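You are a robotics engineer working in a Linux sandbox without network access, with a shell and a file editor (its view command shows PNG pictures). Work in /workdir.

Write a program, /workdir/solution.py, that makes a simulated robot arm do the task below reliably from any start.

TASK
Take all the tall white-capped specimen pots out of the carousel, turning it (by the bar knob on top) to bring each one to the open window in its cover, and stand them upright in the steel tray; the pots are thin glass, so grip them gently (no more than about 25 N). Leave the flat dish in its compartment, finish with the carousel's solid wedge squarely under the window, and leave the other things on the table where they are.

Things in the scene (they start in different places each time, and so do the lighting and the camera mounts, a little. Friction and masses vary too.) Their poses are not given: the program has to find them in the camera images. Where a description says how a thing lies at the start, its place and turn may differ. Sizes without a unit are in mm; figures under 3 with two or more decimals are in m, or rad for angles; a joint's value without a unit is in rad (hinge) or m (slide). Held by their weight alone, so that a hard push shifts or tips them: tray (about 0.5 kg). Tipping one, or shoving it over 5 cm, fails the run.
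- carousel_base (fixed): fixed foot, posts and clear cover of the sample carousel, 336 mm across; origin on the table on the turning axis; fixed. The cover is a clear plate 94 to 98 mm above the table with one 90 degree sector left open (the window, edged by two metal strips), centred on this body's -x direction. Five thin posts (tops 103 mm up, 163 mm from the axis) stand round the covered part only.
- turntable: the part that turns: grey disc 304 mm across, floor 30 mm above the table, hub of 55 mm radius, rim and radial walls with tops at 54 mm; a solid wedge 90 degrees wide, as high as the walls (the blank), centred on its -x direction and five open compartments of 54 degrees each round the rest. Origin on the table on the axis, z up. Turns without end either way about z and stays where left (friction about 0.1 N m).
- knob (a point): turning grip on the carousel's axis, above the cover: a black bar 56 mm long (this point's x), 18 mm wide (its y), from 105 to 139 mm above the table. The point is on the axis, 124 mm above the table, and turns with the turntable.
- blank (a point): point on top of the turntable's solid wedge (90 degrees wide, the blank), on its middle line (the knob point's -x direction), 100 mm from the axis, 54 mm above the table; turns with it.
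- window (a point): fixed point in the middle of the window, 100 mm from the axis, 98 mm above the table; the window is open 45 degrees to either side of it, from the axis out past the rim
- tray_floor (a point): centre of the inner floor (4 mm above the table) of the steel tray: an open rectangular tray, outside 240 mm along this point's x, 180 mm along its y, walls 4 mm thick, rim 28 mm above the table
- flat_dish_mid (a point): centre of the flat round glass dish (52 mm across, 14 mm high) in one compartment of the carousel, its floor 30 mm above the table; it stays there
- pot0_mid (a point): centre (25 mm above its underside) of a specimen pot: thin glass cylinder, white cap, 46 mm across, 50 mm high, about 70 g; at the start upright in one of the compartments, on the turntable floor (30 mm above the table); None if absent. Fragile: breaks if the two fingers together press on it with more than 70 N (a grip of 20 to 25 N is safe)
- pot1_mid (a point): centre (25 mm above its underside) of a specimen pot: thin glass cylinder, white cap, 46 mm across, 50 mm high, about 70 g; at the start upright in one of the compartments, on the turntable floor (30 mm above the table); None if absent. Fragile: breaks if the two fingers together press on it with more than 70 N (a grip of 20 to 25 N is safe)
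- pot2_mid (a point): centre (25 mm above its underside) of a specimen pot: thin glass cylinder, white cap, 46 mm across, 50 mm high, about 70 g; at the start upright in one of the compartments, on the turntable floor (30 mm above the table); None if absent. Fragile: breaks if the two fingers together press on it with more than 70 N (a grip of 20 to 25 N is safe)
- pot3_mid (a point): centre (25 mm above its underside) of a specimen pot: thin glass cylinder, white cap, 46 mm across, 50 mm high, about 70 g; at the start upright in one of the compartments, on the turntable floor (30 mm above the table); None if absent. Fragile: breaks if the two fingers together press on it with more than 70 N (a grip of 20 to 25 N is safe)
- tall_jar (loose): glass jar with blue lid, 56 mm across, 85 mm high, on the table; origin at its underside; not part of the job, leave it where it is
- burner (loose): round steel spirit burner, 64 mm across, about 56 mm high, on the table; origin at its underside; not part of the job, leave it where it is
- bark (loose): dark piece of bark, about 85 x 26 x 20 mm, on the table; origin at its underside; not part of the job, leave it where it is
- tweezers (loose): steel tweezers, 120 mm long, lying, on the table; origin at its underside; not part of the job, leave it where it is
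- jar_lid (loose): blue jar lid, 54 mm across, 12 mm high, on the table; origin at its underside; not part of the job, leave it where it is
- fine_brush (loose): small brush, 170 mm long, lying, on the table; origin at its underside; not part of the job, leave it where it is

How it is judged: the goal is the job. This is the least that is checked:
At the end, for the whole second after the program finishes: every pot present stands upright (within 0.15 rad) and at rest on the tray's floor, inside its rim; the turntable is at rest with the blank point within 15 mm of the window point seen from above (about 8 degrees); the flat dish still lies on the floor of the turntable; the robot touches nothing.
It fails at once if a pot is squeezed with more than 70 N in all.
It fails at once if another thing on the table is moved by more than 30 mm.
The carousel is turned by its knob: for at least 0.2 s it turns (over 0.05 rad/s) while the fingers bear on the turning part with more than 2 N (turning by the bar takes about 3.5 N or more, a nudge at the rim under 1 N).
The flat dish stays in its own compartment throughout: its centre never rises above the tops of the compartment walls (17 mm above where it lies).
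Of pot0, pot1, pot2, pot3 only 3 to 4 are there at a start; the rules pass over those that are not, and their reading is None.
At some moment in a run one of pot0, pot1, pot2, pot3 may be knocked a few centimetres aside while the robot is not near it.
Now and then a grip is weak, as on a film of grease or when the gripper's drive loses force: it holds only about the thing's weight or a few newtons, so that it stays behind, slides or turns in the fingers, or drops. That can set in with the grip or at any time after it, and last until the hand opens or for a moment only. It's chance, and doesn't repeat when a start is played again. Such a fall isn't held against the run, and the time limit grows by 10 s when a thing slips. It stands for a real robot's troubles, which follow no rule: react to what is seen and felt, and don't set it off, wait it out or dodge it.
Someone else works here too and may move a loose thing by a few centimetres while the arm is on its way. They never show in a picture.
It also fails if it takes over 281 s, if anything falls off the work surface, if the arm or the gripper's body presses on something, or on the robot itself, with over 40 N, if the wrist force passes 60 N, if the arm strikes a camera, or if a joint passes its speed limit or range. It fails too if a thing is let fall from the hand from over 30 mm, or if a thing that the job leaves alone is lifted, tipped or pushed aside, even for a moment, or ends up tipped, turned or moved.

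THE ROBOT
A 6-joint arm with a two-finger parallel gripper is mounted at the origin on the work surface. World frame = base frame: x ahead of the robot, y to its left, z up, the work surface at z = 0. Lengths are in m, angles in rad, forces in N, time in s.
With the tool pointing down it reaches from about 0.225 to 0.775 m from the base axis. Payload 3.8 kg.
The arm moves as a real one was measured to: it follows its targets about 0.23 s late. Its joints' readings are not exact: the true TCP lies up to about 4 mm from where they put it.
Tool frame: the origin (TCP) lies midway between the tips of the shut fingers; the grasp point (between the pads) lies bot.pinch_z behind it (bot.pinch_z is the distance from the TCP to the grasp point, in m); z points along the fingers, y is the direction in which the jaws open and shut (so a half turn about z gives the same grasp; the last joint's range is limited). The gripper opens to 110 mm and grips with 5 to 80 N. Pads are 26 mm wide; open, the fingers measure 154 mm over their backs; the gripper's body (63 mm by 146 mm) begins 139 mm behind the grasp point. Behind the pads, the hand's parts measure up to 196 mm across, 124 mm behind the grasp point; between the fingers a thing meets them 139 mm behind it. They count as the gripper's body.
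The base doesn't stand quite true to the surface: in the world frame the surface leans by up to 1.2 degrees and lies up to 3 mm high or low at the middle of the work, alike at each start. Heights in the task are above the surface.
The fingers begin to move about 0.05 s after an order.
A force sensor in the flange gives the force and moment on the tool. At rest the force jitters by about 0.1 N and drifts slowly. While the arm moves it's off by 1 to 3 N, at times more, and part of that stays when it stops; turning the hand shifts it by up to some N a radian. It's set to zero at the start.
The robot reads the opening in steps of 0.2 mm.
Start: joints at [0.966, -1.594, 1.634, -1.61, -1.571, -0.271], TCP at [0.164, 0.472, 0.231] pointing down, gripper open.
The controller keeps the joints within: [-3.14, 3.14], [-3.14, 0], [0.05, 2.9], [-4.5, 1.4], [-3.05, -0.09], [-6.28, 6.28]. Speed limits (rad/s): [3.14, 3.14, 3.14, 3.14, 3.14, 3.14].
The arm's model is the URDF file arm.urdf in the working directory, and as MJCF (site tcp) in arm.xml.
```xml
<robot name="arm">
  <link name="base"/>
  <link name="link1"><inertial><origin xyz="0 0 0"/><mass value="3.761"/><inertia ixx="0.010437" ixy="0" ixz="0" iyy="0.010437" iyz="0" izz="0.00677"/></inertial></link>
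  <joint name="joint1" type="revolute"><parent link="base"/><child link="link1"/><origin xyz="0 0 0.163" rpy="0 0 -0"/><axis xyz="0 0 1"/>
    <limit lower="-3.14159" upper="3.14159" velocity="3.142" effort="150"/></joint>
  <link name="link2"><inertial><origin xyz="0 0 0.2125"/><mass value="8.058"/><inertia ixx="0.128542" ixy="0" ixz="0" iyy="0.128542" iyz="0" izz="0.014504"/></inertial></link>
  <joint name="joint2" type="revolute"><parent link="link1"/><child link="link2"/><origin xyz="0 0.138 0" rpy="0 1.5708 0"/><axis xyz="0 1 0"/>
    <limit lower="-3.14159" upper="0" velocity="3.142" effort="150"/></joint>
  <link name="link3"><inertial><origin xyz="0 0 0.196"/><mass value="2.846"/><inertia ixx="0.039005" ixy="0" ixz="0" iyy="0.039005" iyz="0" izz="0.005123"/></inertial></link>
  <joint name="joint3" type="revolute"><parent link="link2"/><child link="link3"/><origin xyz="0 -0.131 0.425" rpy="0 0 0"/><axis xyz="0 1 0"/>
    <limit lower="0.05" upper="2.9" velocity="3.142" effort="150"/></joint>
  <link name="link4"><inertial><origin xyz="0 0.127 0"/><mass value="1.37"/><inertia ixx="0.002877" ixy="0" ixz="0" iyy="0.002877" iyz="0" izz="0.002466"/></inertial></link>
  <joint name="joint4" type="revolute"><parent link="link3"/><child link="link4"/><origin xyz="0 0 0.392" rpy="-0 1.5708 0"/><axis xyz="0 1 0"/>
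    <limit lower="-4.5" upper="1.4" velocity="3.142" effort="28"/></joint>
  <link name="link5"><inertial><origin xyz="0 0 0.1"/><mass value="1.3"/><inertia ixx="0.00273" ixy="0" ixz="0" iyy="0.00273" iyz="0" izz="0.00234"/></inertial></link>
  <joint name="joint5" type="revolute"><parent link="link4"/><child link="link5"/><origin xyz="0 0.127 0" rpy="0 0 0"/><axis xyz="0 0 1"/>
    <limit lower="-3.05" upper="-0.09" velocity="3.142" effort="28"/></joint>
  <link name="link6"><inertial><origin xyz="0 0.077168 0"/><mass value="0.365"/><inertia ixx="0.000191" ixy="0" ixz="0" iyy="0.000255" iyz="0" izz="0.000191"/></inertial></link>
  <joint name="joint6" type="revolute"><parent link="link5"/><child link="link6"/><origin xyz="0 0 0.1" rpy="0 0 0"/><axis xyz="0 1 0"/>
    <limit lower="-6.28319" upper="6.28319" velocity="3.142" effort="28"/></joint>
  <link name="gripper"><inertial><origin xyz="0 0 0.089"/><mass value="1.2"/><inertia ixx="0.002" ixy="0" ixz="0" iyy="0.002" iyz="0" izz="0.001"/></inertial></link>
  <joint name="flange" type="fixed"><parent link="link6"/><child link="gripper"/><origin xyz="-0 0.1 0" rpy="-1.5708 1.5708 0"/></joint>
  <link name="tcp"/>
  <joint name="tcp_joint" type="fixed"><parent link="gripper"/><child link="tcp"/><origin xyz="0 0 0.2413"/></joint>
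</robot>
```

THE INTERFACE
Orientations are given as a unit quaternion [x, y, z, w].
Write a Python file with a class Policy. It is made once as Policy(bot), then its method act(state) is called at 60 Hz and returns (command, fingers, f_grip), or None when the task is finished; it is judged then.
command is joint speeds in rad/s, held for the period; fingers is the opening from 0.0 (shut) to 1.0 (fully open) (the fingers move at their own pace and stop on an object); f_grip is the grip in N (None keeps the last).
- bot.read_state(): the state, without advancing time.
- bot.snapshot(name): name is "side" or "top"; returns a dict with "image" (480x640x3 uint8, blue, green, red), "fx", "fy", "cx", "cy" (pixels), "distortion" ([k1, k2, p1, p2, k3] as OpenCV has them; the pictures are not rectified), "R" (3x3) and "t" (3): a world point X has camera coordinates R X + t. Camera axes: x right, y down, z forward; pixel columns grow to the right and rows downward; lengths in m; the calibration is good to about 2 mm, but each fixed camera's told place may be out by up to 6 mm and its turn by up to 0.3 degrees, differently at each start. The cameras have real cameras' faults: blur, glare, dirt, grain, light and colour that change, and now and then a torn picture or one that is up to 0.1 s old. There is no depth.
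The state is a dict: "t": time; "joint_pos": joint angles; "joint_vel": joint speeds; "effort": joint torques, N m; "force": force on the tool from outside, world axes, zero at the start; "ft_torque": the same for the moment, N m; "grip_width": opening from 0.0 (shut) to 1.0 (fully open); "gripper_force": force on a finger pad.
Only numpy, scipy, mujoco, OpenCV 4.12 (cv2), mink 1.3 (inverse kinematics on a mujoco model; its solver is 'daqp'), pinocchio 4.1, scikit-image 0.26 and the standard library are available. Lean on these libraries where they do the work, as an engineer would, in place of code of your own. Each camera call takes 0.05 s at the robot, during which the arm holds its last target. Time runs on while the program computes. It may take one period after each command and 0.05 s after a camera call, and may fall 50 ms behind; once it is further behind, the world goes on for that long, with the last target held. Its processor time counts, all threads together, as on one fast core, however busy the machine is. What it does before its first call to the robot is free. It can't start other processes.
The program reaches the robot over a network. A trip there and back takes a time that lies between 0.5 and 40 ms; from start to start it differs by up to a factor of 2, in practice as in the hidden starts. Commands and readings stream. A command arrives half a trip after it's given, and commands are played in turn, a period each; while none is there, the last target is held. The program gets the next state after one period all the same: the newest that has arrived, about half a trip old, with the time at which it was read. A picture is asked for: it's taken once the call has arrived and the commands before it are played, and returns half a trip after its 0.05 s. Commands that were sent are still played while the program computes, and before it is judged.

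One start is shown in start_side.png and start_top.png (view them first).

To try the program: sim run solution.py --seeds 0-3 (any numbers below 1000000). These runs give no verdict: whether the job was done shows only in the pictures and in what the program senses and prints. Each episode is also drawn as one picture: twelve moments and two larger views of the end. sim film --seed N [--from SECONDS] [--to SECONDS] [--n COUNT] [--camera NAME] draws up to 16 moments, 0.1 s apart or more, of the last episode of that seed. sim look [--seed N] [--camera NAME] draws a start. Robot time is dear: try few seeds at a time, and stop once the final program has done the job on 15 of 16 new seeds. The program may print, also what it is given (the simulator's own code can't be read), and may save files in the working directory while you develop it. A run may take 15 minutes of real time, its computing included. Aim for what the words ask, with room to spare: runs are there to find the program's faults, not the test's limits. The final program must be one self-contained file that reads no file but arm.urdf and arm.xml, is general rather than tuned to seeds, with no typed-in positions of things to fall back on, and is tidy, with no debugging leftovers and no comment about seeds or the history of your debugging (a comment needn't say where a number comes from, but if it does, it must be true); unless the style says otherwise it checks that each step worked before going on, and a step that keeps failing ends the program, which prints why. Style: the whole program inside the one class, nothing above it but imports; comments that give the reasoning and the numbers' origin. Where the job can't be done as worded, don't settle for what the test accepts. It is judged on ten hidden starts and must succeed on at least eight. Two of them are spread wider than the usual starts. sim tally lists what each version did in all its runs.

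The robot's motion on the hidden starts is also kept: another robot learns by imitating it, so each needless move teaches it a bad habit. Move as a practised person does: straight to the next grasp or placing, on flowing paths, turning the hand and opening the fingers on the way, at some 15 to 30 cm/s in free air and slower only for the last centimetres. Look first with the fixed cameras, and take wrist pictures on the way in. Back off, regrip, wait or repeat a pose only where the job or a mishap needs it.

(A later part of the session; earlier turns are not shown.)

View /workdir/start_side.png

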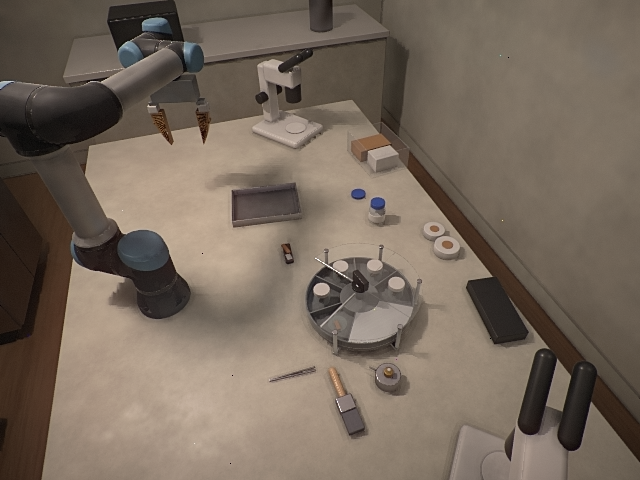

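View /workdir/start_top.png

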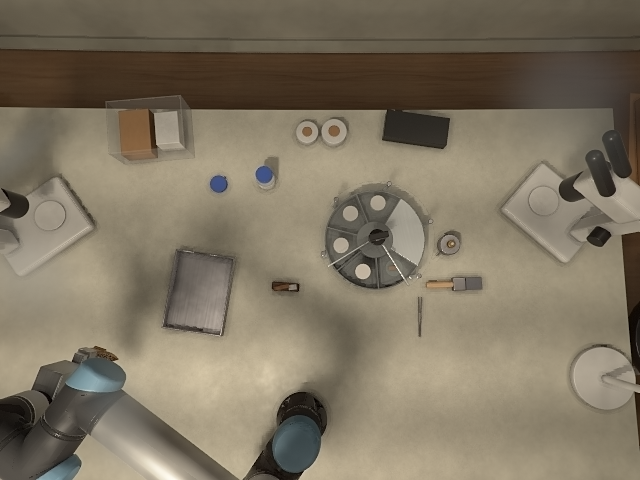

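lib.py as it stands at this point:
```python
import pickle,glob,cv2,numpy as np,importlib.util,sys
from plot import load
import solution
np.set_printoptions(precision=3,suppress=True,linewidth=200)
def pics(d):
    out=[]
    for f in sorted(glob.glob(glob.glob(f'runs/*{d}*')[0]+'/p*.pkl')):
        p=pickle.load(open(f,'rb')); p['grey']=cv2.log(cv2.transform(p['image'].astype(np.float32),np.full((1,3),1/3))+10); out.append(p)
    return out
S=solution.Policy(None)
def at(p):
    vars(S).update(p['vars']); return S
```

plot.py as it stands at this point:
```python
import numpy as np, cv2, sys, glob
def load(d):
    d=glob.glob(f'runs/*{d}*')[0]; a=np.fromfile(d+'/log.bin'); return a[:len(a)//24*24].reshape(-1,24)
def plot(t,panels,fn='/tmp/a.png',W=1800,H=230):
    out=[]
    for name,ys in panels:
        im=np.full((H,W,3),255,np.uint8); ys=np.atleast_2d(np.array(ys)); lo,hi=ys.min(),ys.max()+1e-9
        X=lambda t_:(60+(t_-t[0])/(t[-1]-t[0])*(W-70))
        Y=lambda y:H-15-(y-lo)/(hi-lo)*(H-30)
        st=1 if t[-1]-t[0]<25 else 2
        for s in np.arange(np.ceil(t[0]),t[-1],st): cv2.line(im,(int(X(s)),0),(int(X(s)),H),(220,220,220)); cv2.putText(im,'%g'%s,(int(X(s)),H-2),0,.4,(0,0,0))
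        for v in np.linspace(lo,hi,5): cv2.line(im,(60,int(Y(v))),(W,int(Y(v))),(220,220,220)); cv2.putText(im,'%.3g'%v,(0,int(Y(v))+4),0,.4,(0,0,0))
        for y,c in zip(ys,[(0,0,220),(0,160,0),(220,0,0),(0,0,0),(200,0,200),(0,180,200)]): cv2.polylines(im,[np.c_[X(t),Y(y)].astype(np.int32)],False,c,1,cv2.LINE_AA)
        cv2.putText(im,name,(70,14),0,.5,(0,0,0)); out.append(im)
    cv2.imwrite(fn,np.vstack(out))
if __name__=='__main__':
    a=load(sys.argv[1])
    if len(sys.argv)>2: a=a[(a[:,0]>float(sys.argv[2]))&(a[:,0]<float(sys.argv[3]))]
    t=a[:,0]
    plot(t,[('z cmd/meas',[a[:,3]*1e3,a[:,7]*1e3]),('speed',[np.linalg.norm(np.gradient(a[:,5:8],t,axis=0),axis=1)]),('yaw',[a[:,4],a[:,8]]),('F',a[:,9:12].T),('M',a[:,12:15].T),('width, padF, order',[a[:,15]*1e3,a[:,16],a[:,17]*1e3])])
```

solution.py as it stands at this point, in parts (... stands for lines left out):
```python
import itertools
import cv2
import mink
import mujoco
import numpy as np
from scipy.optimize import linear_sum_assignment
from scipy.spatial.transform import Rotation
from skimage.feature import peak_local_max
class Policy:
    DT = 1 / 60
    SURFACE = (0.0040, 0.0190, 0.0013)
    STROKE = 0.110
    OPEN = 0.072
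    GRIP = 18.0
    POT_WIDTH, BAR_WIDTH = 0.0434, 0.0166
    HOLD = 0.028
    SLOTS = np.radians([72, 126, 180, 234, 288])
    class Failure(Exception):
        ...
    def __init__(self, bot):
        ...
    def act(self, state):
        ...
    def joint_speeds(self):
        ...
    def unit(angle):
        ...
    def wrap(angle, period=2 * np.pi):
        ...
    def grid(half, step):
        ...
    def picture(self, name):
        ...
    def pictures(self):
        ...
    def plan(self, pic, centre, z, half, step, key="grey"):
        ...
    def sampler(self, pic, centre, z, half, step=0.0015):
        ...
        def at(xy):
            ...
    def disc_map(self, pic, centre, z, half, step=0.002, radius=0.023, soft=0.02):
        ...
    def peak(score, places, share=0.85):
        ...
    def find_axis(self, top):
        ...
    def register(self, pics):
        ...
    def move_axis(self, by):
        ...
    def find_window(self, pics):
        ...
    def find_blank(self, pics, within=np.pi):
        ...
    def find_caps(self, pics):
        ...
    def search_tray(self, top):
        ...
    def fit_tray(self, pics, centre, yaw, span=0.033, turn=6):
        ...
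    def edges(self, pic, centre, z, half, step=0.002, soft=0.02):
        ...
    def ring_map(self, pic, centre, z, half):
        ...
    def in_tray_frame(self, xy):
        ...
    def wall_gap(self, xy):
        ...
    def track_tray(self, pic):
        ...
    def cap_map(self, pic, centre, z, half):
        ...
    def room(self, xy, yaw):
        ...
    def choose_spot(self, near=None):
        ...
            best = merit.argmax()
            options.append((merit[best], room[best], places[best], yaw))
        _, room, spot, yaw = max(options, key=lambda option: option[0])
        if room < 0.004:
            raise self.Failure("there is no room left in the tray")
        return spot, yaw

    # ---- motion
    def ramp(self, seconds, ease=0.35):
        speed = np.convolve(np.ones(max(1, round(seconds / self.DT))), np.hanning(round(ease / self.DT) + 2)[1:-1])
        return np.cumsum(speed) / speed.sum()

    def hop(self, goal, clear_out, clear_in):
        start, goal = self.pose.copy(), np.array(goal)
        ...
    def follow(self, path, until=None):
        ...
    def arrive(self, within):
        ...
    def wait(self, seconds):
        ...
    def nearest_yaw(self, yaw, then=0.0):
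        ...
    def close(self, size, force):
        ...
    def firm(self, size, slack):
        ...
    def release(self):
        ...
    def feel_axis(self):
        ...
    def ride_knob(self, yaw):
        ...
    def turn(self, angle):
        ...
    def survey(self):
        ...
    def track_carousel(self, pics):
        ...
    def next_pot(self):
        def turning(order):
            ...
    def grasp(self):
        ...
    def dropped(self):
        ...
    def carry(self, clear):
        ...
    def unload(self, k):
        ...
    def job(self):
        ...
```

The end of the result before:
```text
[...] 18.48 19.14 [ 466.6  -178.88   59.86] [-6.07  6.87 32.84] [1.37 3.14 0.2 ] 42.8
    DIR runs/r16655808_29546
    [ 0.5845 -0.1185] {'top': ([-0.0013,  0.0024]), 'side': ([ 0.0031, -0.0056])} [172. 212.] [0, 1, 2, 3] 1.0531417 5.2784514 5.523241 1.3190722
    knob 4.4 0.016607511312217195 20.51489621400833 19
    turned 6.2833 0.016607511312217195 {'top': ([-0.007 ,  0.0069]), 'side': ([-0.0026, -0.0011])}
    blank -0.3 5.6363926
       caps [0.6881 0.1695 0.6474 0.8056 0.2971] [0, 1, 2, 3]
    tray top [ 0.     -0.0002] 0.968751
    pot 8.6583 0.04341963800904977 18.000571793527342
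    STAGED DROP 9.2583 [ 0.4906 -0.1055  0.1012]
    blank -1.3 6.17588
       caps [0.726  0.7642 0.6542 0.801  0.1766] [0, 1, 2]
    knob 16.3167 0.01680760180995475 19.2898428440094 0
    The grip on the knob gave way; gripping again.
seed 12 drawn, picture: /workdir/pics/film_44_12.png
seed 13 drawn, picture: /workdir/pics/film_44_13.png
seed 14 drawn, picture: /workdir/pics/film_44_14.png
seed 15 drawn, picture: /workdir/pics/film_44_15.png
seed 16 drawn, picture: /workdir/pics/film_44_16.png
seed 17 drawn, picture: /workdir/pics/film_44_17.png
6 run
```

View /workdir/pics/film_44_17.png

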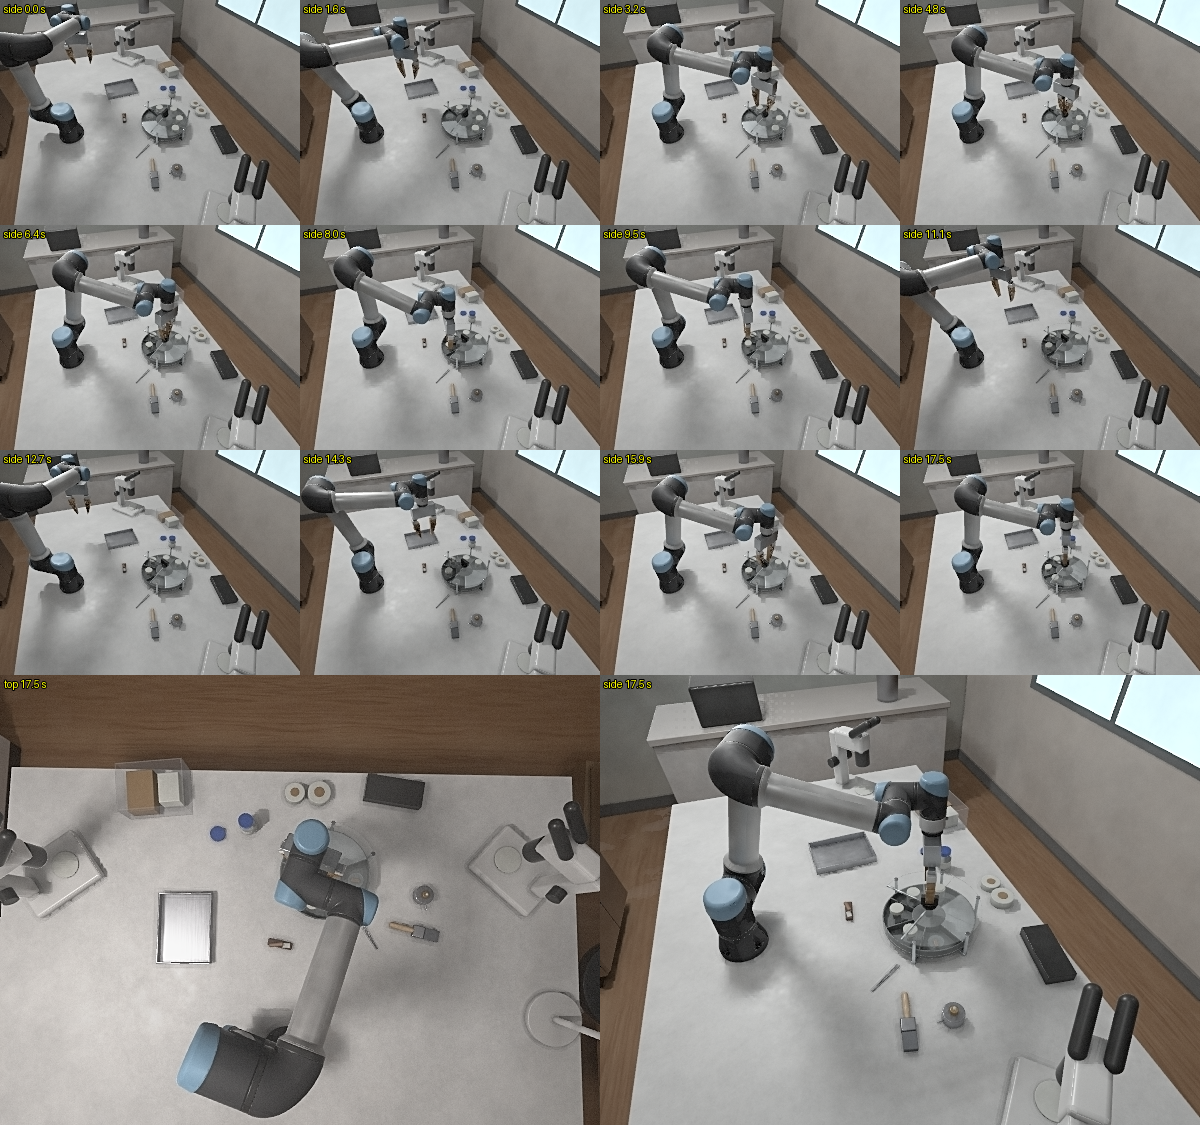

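```bash
cd /workdir; cat > st.py <<'E'
from lib import *
import re
def cases(files=('o2.txt',)):
    out=[]
    for f in files:
      for d in re.findall(r'DIR runs/(\S+)',open(f).read()):
        P=pics(d); L=[0]+[i for i,p in enumerate(P) if i>1 and p['name']=='top' and p['vars']['here'][2]>.21]
        for a,b in zip(L,L[1:]): out.append((d,P[a:a+2],P[b:b+2],P[:2]))
    return out
def change(s,ref,now,mid,half,z,step=.003):
    r=[]
    for a,b in zip(ref,now):
        d=s.plan(b,mid,z,half,step)-s.plan(a,mid,z,half,step)
        d=abs(cv2.GaussianBlur(d,(0,0),1)-cv2.GaussianBlur(d,(0,0),12)); r.append(cv2.GaussianBlur(d,(0,0),4))
    return r
if __name__=='__main__':
  T=[]
  for d,ref,now,_ in cases():
    s=at(now[0]); mid=(s.axis+s.tray)/2; a,b=change(s,ref,now,mid,.4,.025); g=mid+s.grid(.4,.003)
    m=a*b*(np.linalg.norm(g-s.axis,axis=-1)>.18); c=g.reshape(-1,2)[m.argmax()]
    T.append(np.hstack([cv2.normalize(s.plan(p,c,.025,.06,.0004,'image'),None,0,255,cv2.NORM_MINMAX) for p in now]))
  T+=[T[0]*0]*(-len(T)%3)
  cv2.imwrite('/tmp/a.png',np.vstack([np.hstack(T[i:i+3]) for i in range(0,len(T),3)]))
E
python3 st.py
```

View /tmp/a.png

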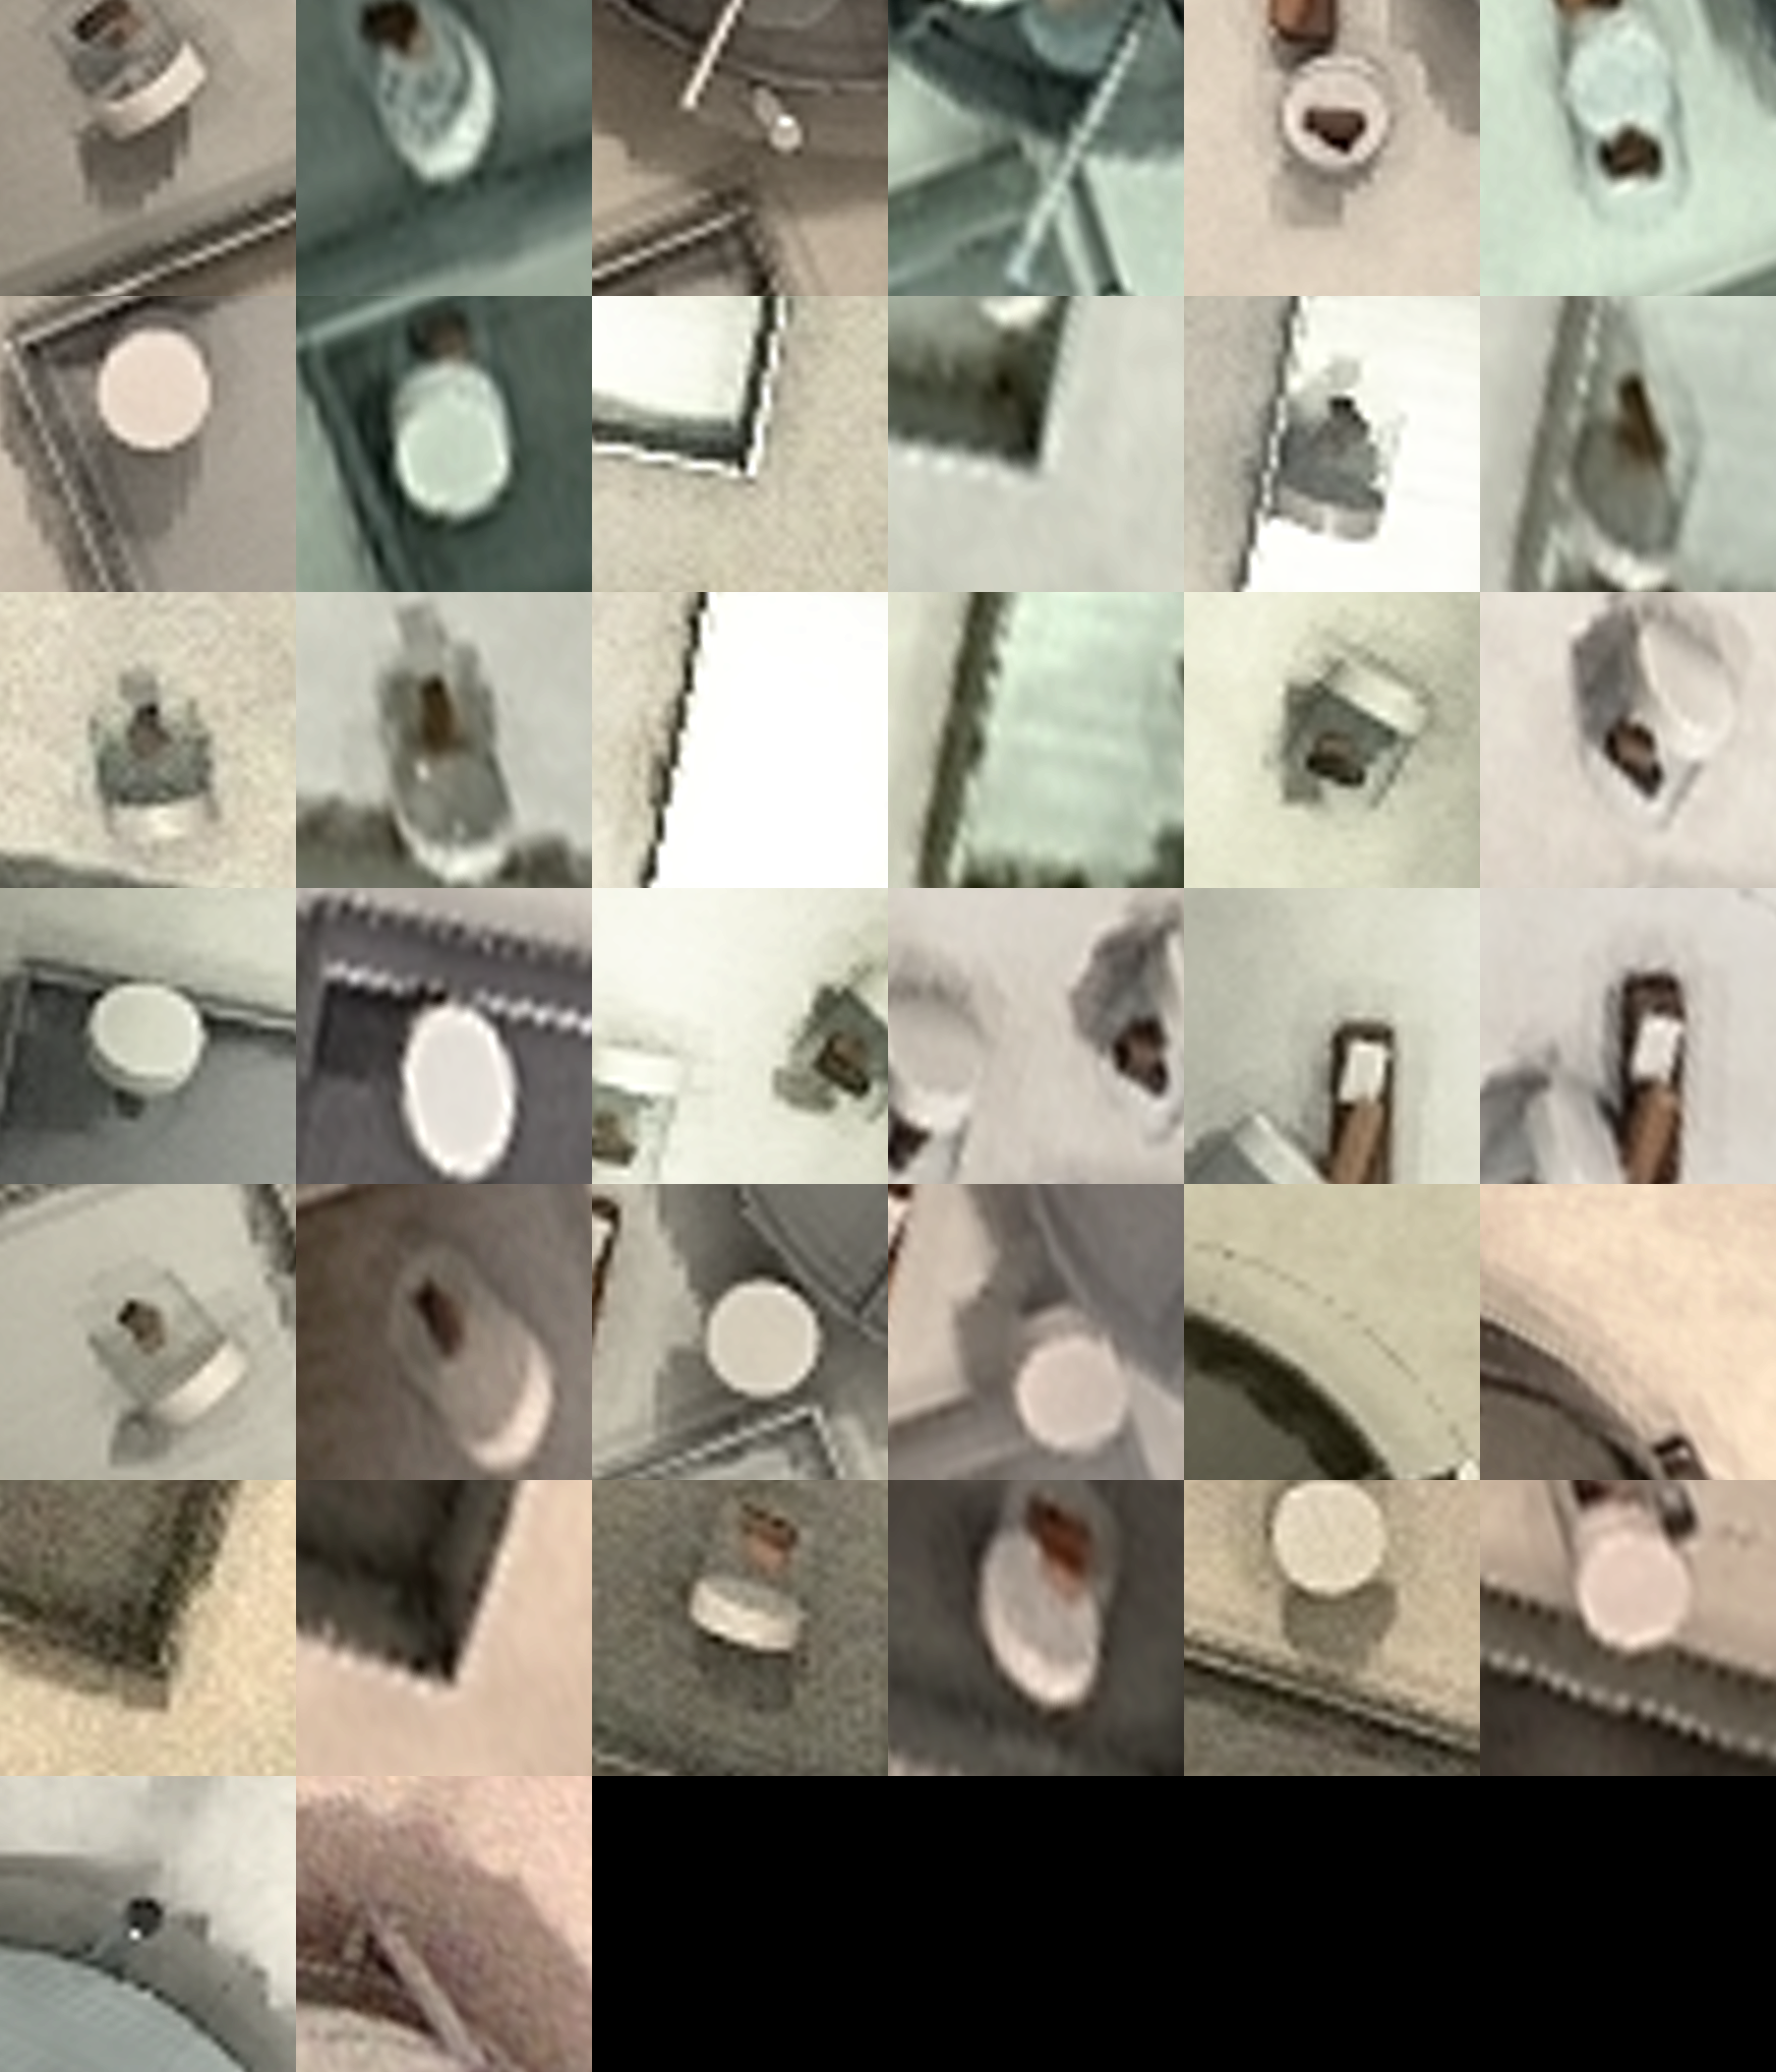

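```bash
cd /workdir; cat > stray.txt <<'E'
    def onto_plane(self, pic, centre, offsets):
        ray = centre + [*self.shift[pic["name"]], 0] + pic["R"].T @ pic["t"]
        return offsets[..., :2] - offsets[..., 2:] * ray[:2] / ray[2], ray

    def pot_outline(self, pic, centre, axis):
        across = np.linalg.svd(axis[None])[2][1:]
        circle = 0.023 * self.unit(np.radians(np.arange(0, 360, 10))) @ across
        cap, ray = self.onto_plane(pic, centre, np.vstack([circle + 0.025 * axis, circle + 0.013 * axis]))
        hull = cv2.convexHull(cap.astype(np.float32))[:, 0]
        loop = np.vstack([hull, hull[:1]])
        length = np.r_[0, np.cumsum(np.linalg.norm(np.diff(loop, axis=0), axis=1))]
        points = np.column_stack([np.interp(np.arange(40) * length[-1] / 40, length, c) for c in loop.T])
        dx, dy = (np.roll(points, -1, 0) - np.roll(points, 1, 0)).T
        specimen, _ = self.onto_plane(pic, centre, -0.014 * axis)
        hidden = axis @ ray < 0 and cv2.pointPolygonTest(hull, tuple(specimen), True) > -0.002
        return points, np.arctan2(dx, -dy), specimen, hidden

    def pot_evidence(self, pic, centre):
        gx, gy = cv2.split(self.edges(pic, centre[:2], centre[2], 0.09, soft=0.008))
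        fresh, colour = (self.plan(pic, centre[:2], centre[2], 0.09, 0.002, key) for key in ("fresh", "image"))
        blue, green, red = cv2.split(np.log(colour.astype(np.float32) + 10))
        brown = red - blue - green
        brown = np.tanh((cv2.GaussianBlur(brown, (0, 0), 1.5) - cv2.GaussianBlur(brown, (0, 0), 8)) / 0.4)
        return np.dstack([gx, gy, brown, fresh])

    def fit_pot(self, pics, xy, floor):
        g = self.grid(0.024, 0.003).reshape(-1, 1, 2)
        lying = [np.r_[self.unit(a), 0] for a in np.radians(np.arange(0, 360, 12))]
        centre, best = np.r_[xy, floor + 0.024], (-1,)
        views = [self.pot_evidence(p, centre) for p in pics]
        for axis in np.array([[0, 0, 1], [0, 0, -1], *lying], float):
            scores = []
            for pic, view in zip(pics, views):
                points, inward, specimen, hidden = self.pot_outline(pic, centre, axis)
                pixels = ((g + np.vstack([points, specimen])) / 0.002 + len(view) // 2).astype(np.float32)
                gx, gy, brown, fresh = cv2.split(cv2.remap(view, pixels, None, cv2.INTER_LINEAR))
                normal = gx[:, :-1] * np.cos(inward) + gy[:, :-1] * np.sin(inward)
                along = gy[:, :-1] * np.cos(inward) - gx[:, :-1] * np.sin(inward)
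                outline = (fresh[:, :-1] * (normal ** 2 - along ** 2 + 0.3 * normal)).mean(1)
                blot = 0.8 * outline - abs(brown[:, -1]) * (brown[:, -1] > 0) if hidden else brown[:, -1] * fresh[:, -1]
                scores.append(outline + 0.4 * blot)
            score = (np.mean(scores, 0) + np.min(scores, 0)) / 2
            if score.max() > best[0]:
                best = score.max(), xy + g[score.argmax(), 0], floor, axis
        return best

    def floors(self, xy):
        r = np.linalg.norm(xy - self.axis)
        if r > 0.19:
            return [0.004 if self.wall_gap(xy) > 0 else 0.0]
        off = abs(self.wrap(np.arctan2(*(xy - self.axis)[::-1]) - self.window))
        return [0.0] * int(r > 0.16) + [0.098] * int(off > 0.6) + [0.030, 0.054] * int(off < 0.9 and r < 0.15)

    def find_stray(self, pics):
        known = [[*xy, 0.050] for xy in self.placed]
        known += [[*(self.axis + r * self.unit(self.blank + a)), 0.076] for r, a in self.pots.values()]
        for pic, first in zip(pics, self.first_pics):
            change = pic["grey"] - first["grey"]
            change = abs(cv2.GaussianBlur(change, (0, 0), 1) - cv2.GaussianBlur(change, (0, 0), 10))
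            pic["fresh"] = np.tanh(cv2.GaussianBlur(cv2.dilate(change, np.ones((5, 5))), (0, 0), 1.5) / 0.07) ** 2
            for cap in known:
                x, y, z = pic["R"] @ (np.array(cap) + [*self.shift[pic["name"]], 0]) + pic["t"]
                pixel = round(pic["cx"] + pic["fx"] * x / z), round(pic["cy"] + pic["fy"] * y / z)
                cv2.circle(pic["fresh"], pixel, round(pic["fx"] * 0.028 / z), 0, -1)
        mid, fits = (self.axis + self.tray) / 2, []
        places = mid + self.grid(0.5, 0.004)
        for floor in (0.0, 0.030, 0.054, 0.098):
            both = np.prod([cv2.GaussianBlur(self.plan(p, mid, floor + 0.025, 0.5, 0.004, "fresh"), (0, 0), 3) for p in pics], 0)
            if floor:
                both *= np.linalg.norm(places - self.axis, axis=-1) < 0.17
            for peak in peak_local_max(both, 5, threshold_abs=0.1, num_peaks=40 if floor == 0 else 16):
                xy = places[tuple(peak)]
                fits += [self.fit_pot(pics, xy, f) for f in self.floors(xy) if abs(f - floor) < 0.01]
        fits.sort(key=lambda fit: -fit[0])
        fits = [self.fit_pot(pics, xy, floor) for _, xy, floor, _ in fits[:4]]
        return sorted(fits, key=lambda fit: -fit[0])

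E
python3 - <<'E'
s=open('solution.py').read()
s=s.replace("    # ---- motion",open('stray.txt').read()+"    # ---- motion")
open('solution.py','w').write(s)
E
cat > st2.py <<'E'
from st import *
import time
T=[]
for d,ref,now,first in cases(sys.argv[1:]):
    s=at(now[0]); s.first_pics=ref; s.pots={}; s.blank,_=s.find_blank(now,.3); s.pots={k:c[1:] for k,c in enumerate(s.find_caps(now)) if c[0]>.5}
    t0=time.time(); F=s.find_stray(now); sc,xy,fl,ax=F[0]
    print(len(T),d,round(time.time()-t0,1),*['%.2f %s %.3f %s'%f for f in F[:1]],[(round(float(f[0]),2)) for f in F if np.linalg.norm(f[1]-xy)>.03])
    ims=[]
    for p in now:
        im=cv2.normalize(s.plan(p,xy,fl+.024,.06,.0004,'image'),None,0,255,cv2.NORM_MINMAX); pts,_,sp,h=s.pot_outline(p,np.r_[xy,fl+.024],ax)
        for q in pts: cv2.circle(im,tuple((q/.0004+150).astype(int)),1,(0,0,255),-1)
        cv2.circle(im,tuple((sp/.0004+150).astype(int)),3,(255,0,0) if h else (0,255,0),-1); cv2.putText(im,'%d %.2f'%(len(T),sc),(3,18),0,.6,(255,0,0),2); ims.append(im)
    T.append(np.hstack(ims))
T+=[T[0]*0]*(-len(T)%3)
cv2.imwrite('/tmp/a.png',np.vstack([np.hstack(T[i:i+3]) for i in range(0,len(T),3)]))
E
python3 st2.py o2.txt
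```

View /tmp/a.png

```text
0 r16529980_26469 1.5 0.91 [0.453 0.295] 0.004 [0.5   0.866 0.   ] [0.63, 0.5, 0.42]
1 r16529980_26469 1.5 0.52 [ 0.561 -0.022] 0.098 [-0.309 -0.951  0.   ] [0.42, 0.39, 0.38]
2 r16529980_26469 2.1 0.78 [0.377 0.119] 0.000 [ 0.  0. -1.] [0.62, 0.46, 0.46]
3 r16529980_26469 1.7 1.28 [0.353 0.281] 0.004 [0. 0. 1.] [0.97, 0.54, 0.5]
4 r16530238_26473 1.9 0.47 [0.501 0.235] 0.000 [-0.105  0.995  0.   ] [0.47, 0.4, 0.4]
5 r16530238_26473 2.7 0.56 [ 0.575 -0.203] 0.098 [ 0.978 -0.208  0.   ] [0.54, 0.5, 0.47]
6 r16530238_26473 1.9 0.56 [0.55 0.17] 0.000 [-0.978  0.208  0.   ] [0.55, 0.52, 0.52]
7 r16530238_26473 2.7 0.58 [0.575 0.326] 0.004 [-0.309  0.951  0.   ] [0.54, 0.5, 0.49]
8 r16529970_26472 1.1 0.74 [0.32  0.038] 0.000 [ 0.5   -0.866  0.   ] [0.55, 0.54, 0.22]
9 r16529970_26472 2.2 1.12 [0.37  0.152] 0.004 [0. 0. 1.] [0.53, 0.49, 0.47]
10 r16529970_26472 1.9 1.00 [0.366 0.039] 0.000 [ 0.669 -0.743  0.   ] [0.64, 0.58, 0.44]
11 r16529970_26472 2.4 1.07 [0.396 0.048] 0.000 [-0.669  0.743  0.   ] [1.0, 0.48, 0.47]
12 r16530090_26474 1.2 0.73 [0.467 0.177] 0.004 [0.669 0.743 0.   ] [0.44, 0.43, 0.38]
13 r16530090_26474 1.4 1.22 [0.476 0.043] 0.000 [0. 0. 1.] [0.56, 0.49, 0.41]
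14 r16530090_26474 1.7 0.53 [ 0.613 -0.082] 0.098 [ 0.978 -0.208  0.   ] [0.51, 0.48, 0.38]
15 r16620330_28889 2.4 0.76 [0.71  0.082] 0.000 [ 0.105 -0.995  0.   ] [0.47, 0.45, 0.41]
16 r16620330_28889 1.6 1.29 [0.559 0.276] 0.004 [-0.309  0.951  0.   ] [0.64, 0.4, 0.37]
17 r16620330_28889 1.9 0.55 [ 0.613 -0.135] 0.098 [1. 0. 0.] [0.46, 0.44, 0.4]
18 r16655808_29546 2.5 0.57 [ 0.572 -0.138] 0.098 [-0.978  0.208  0.   ] [0.55, 0.52]
```

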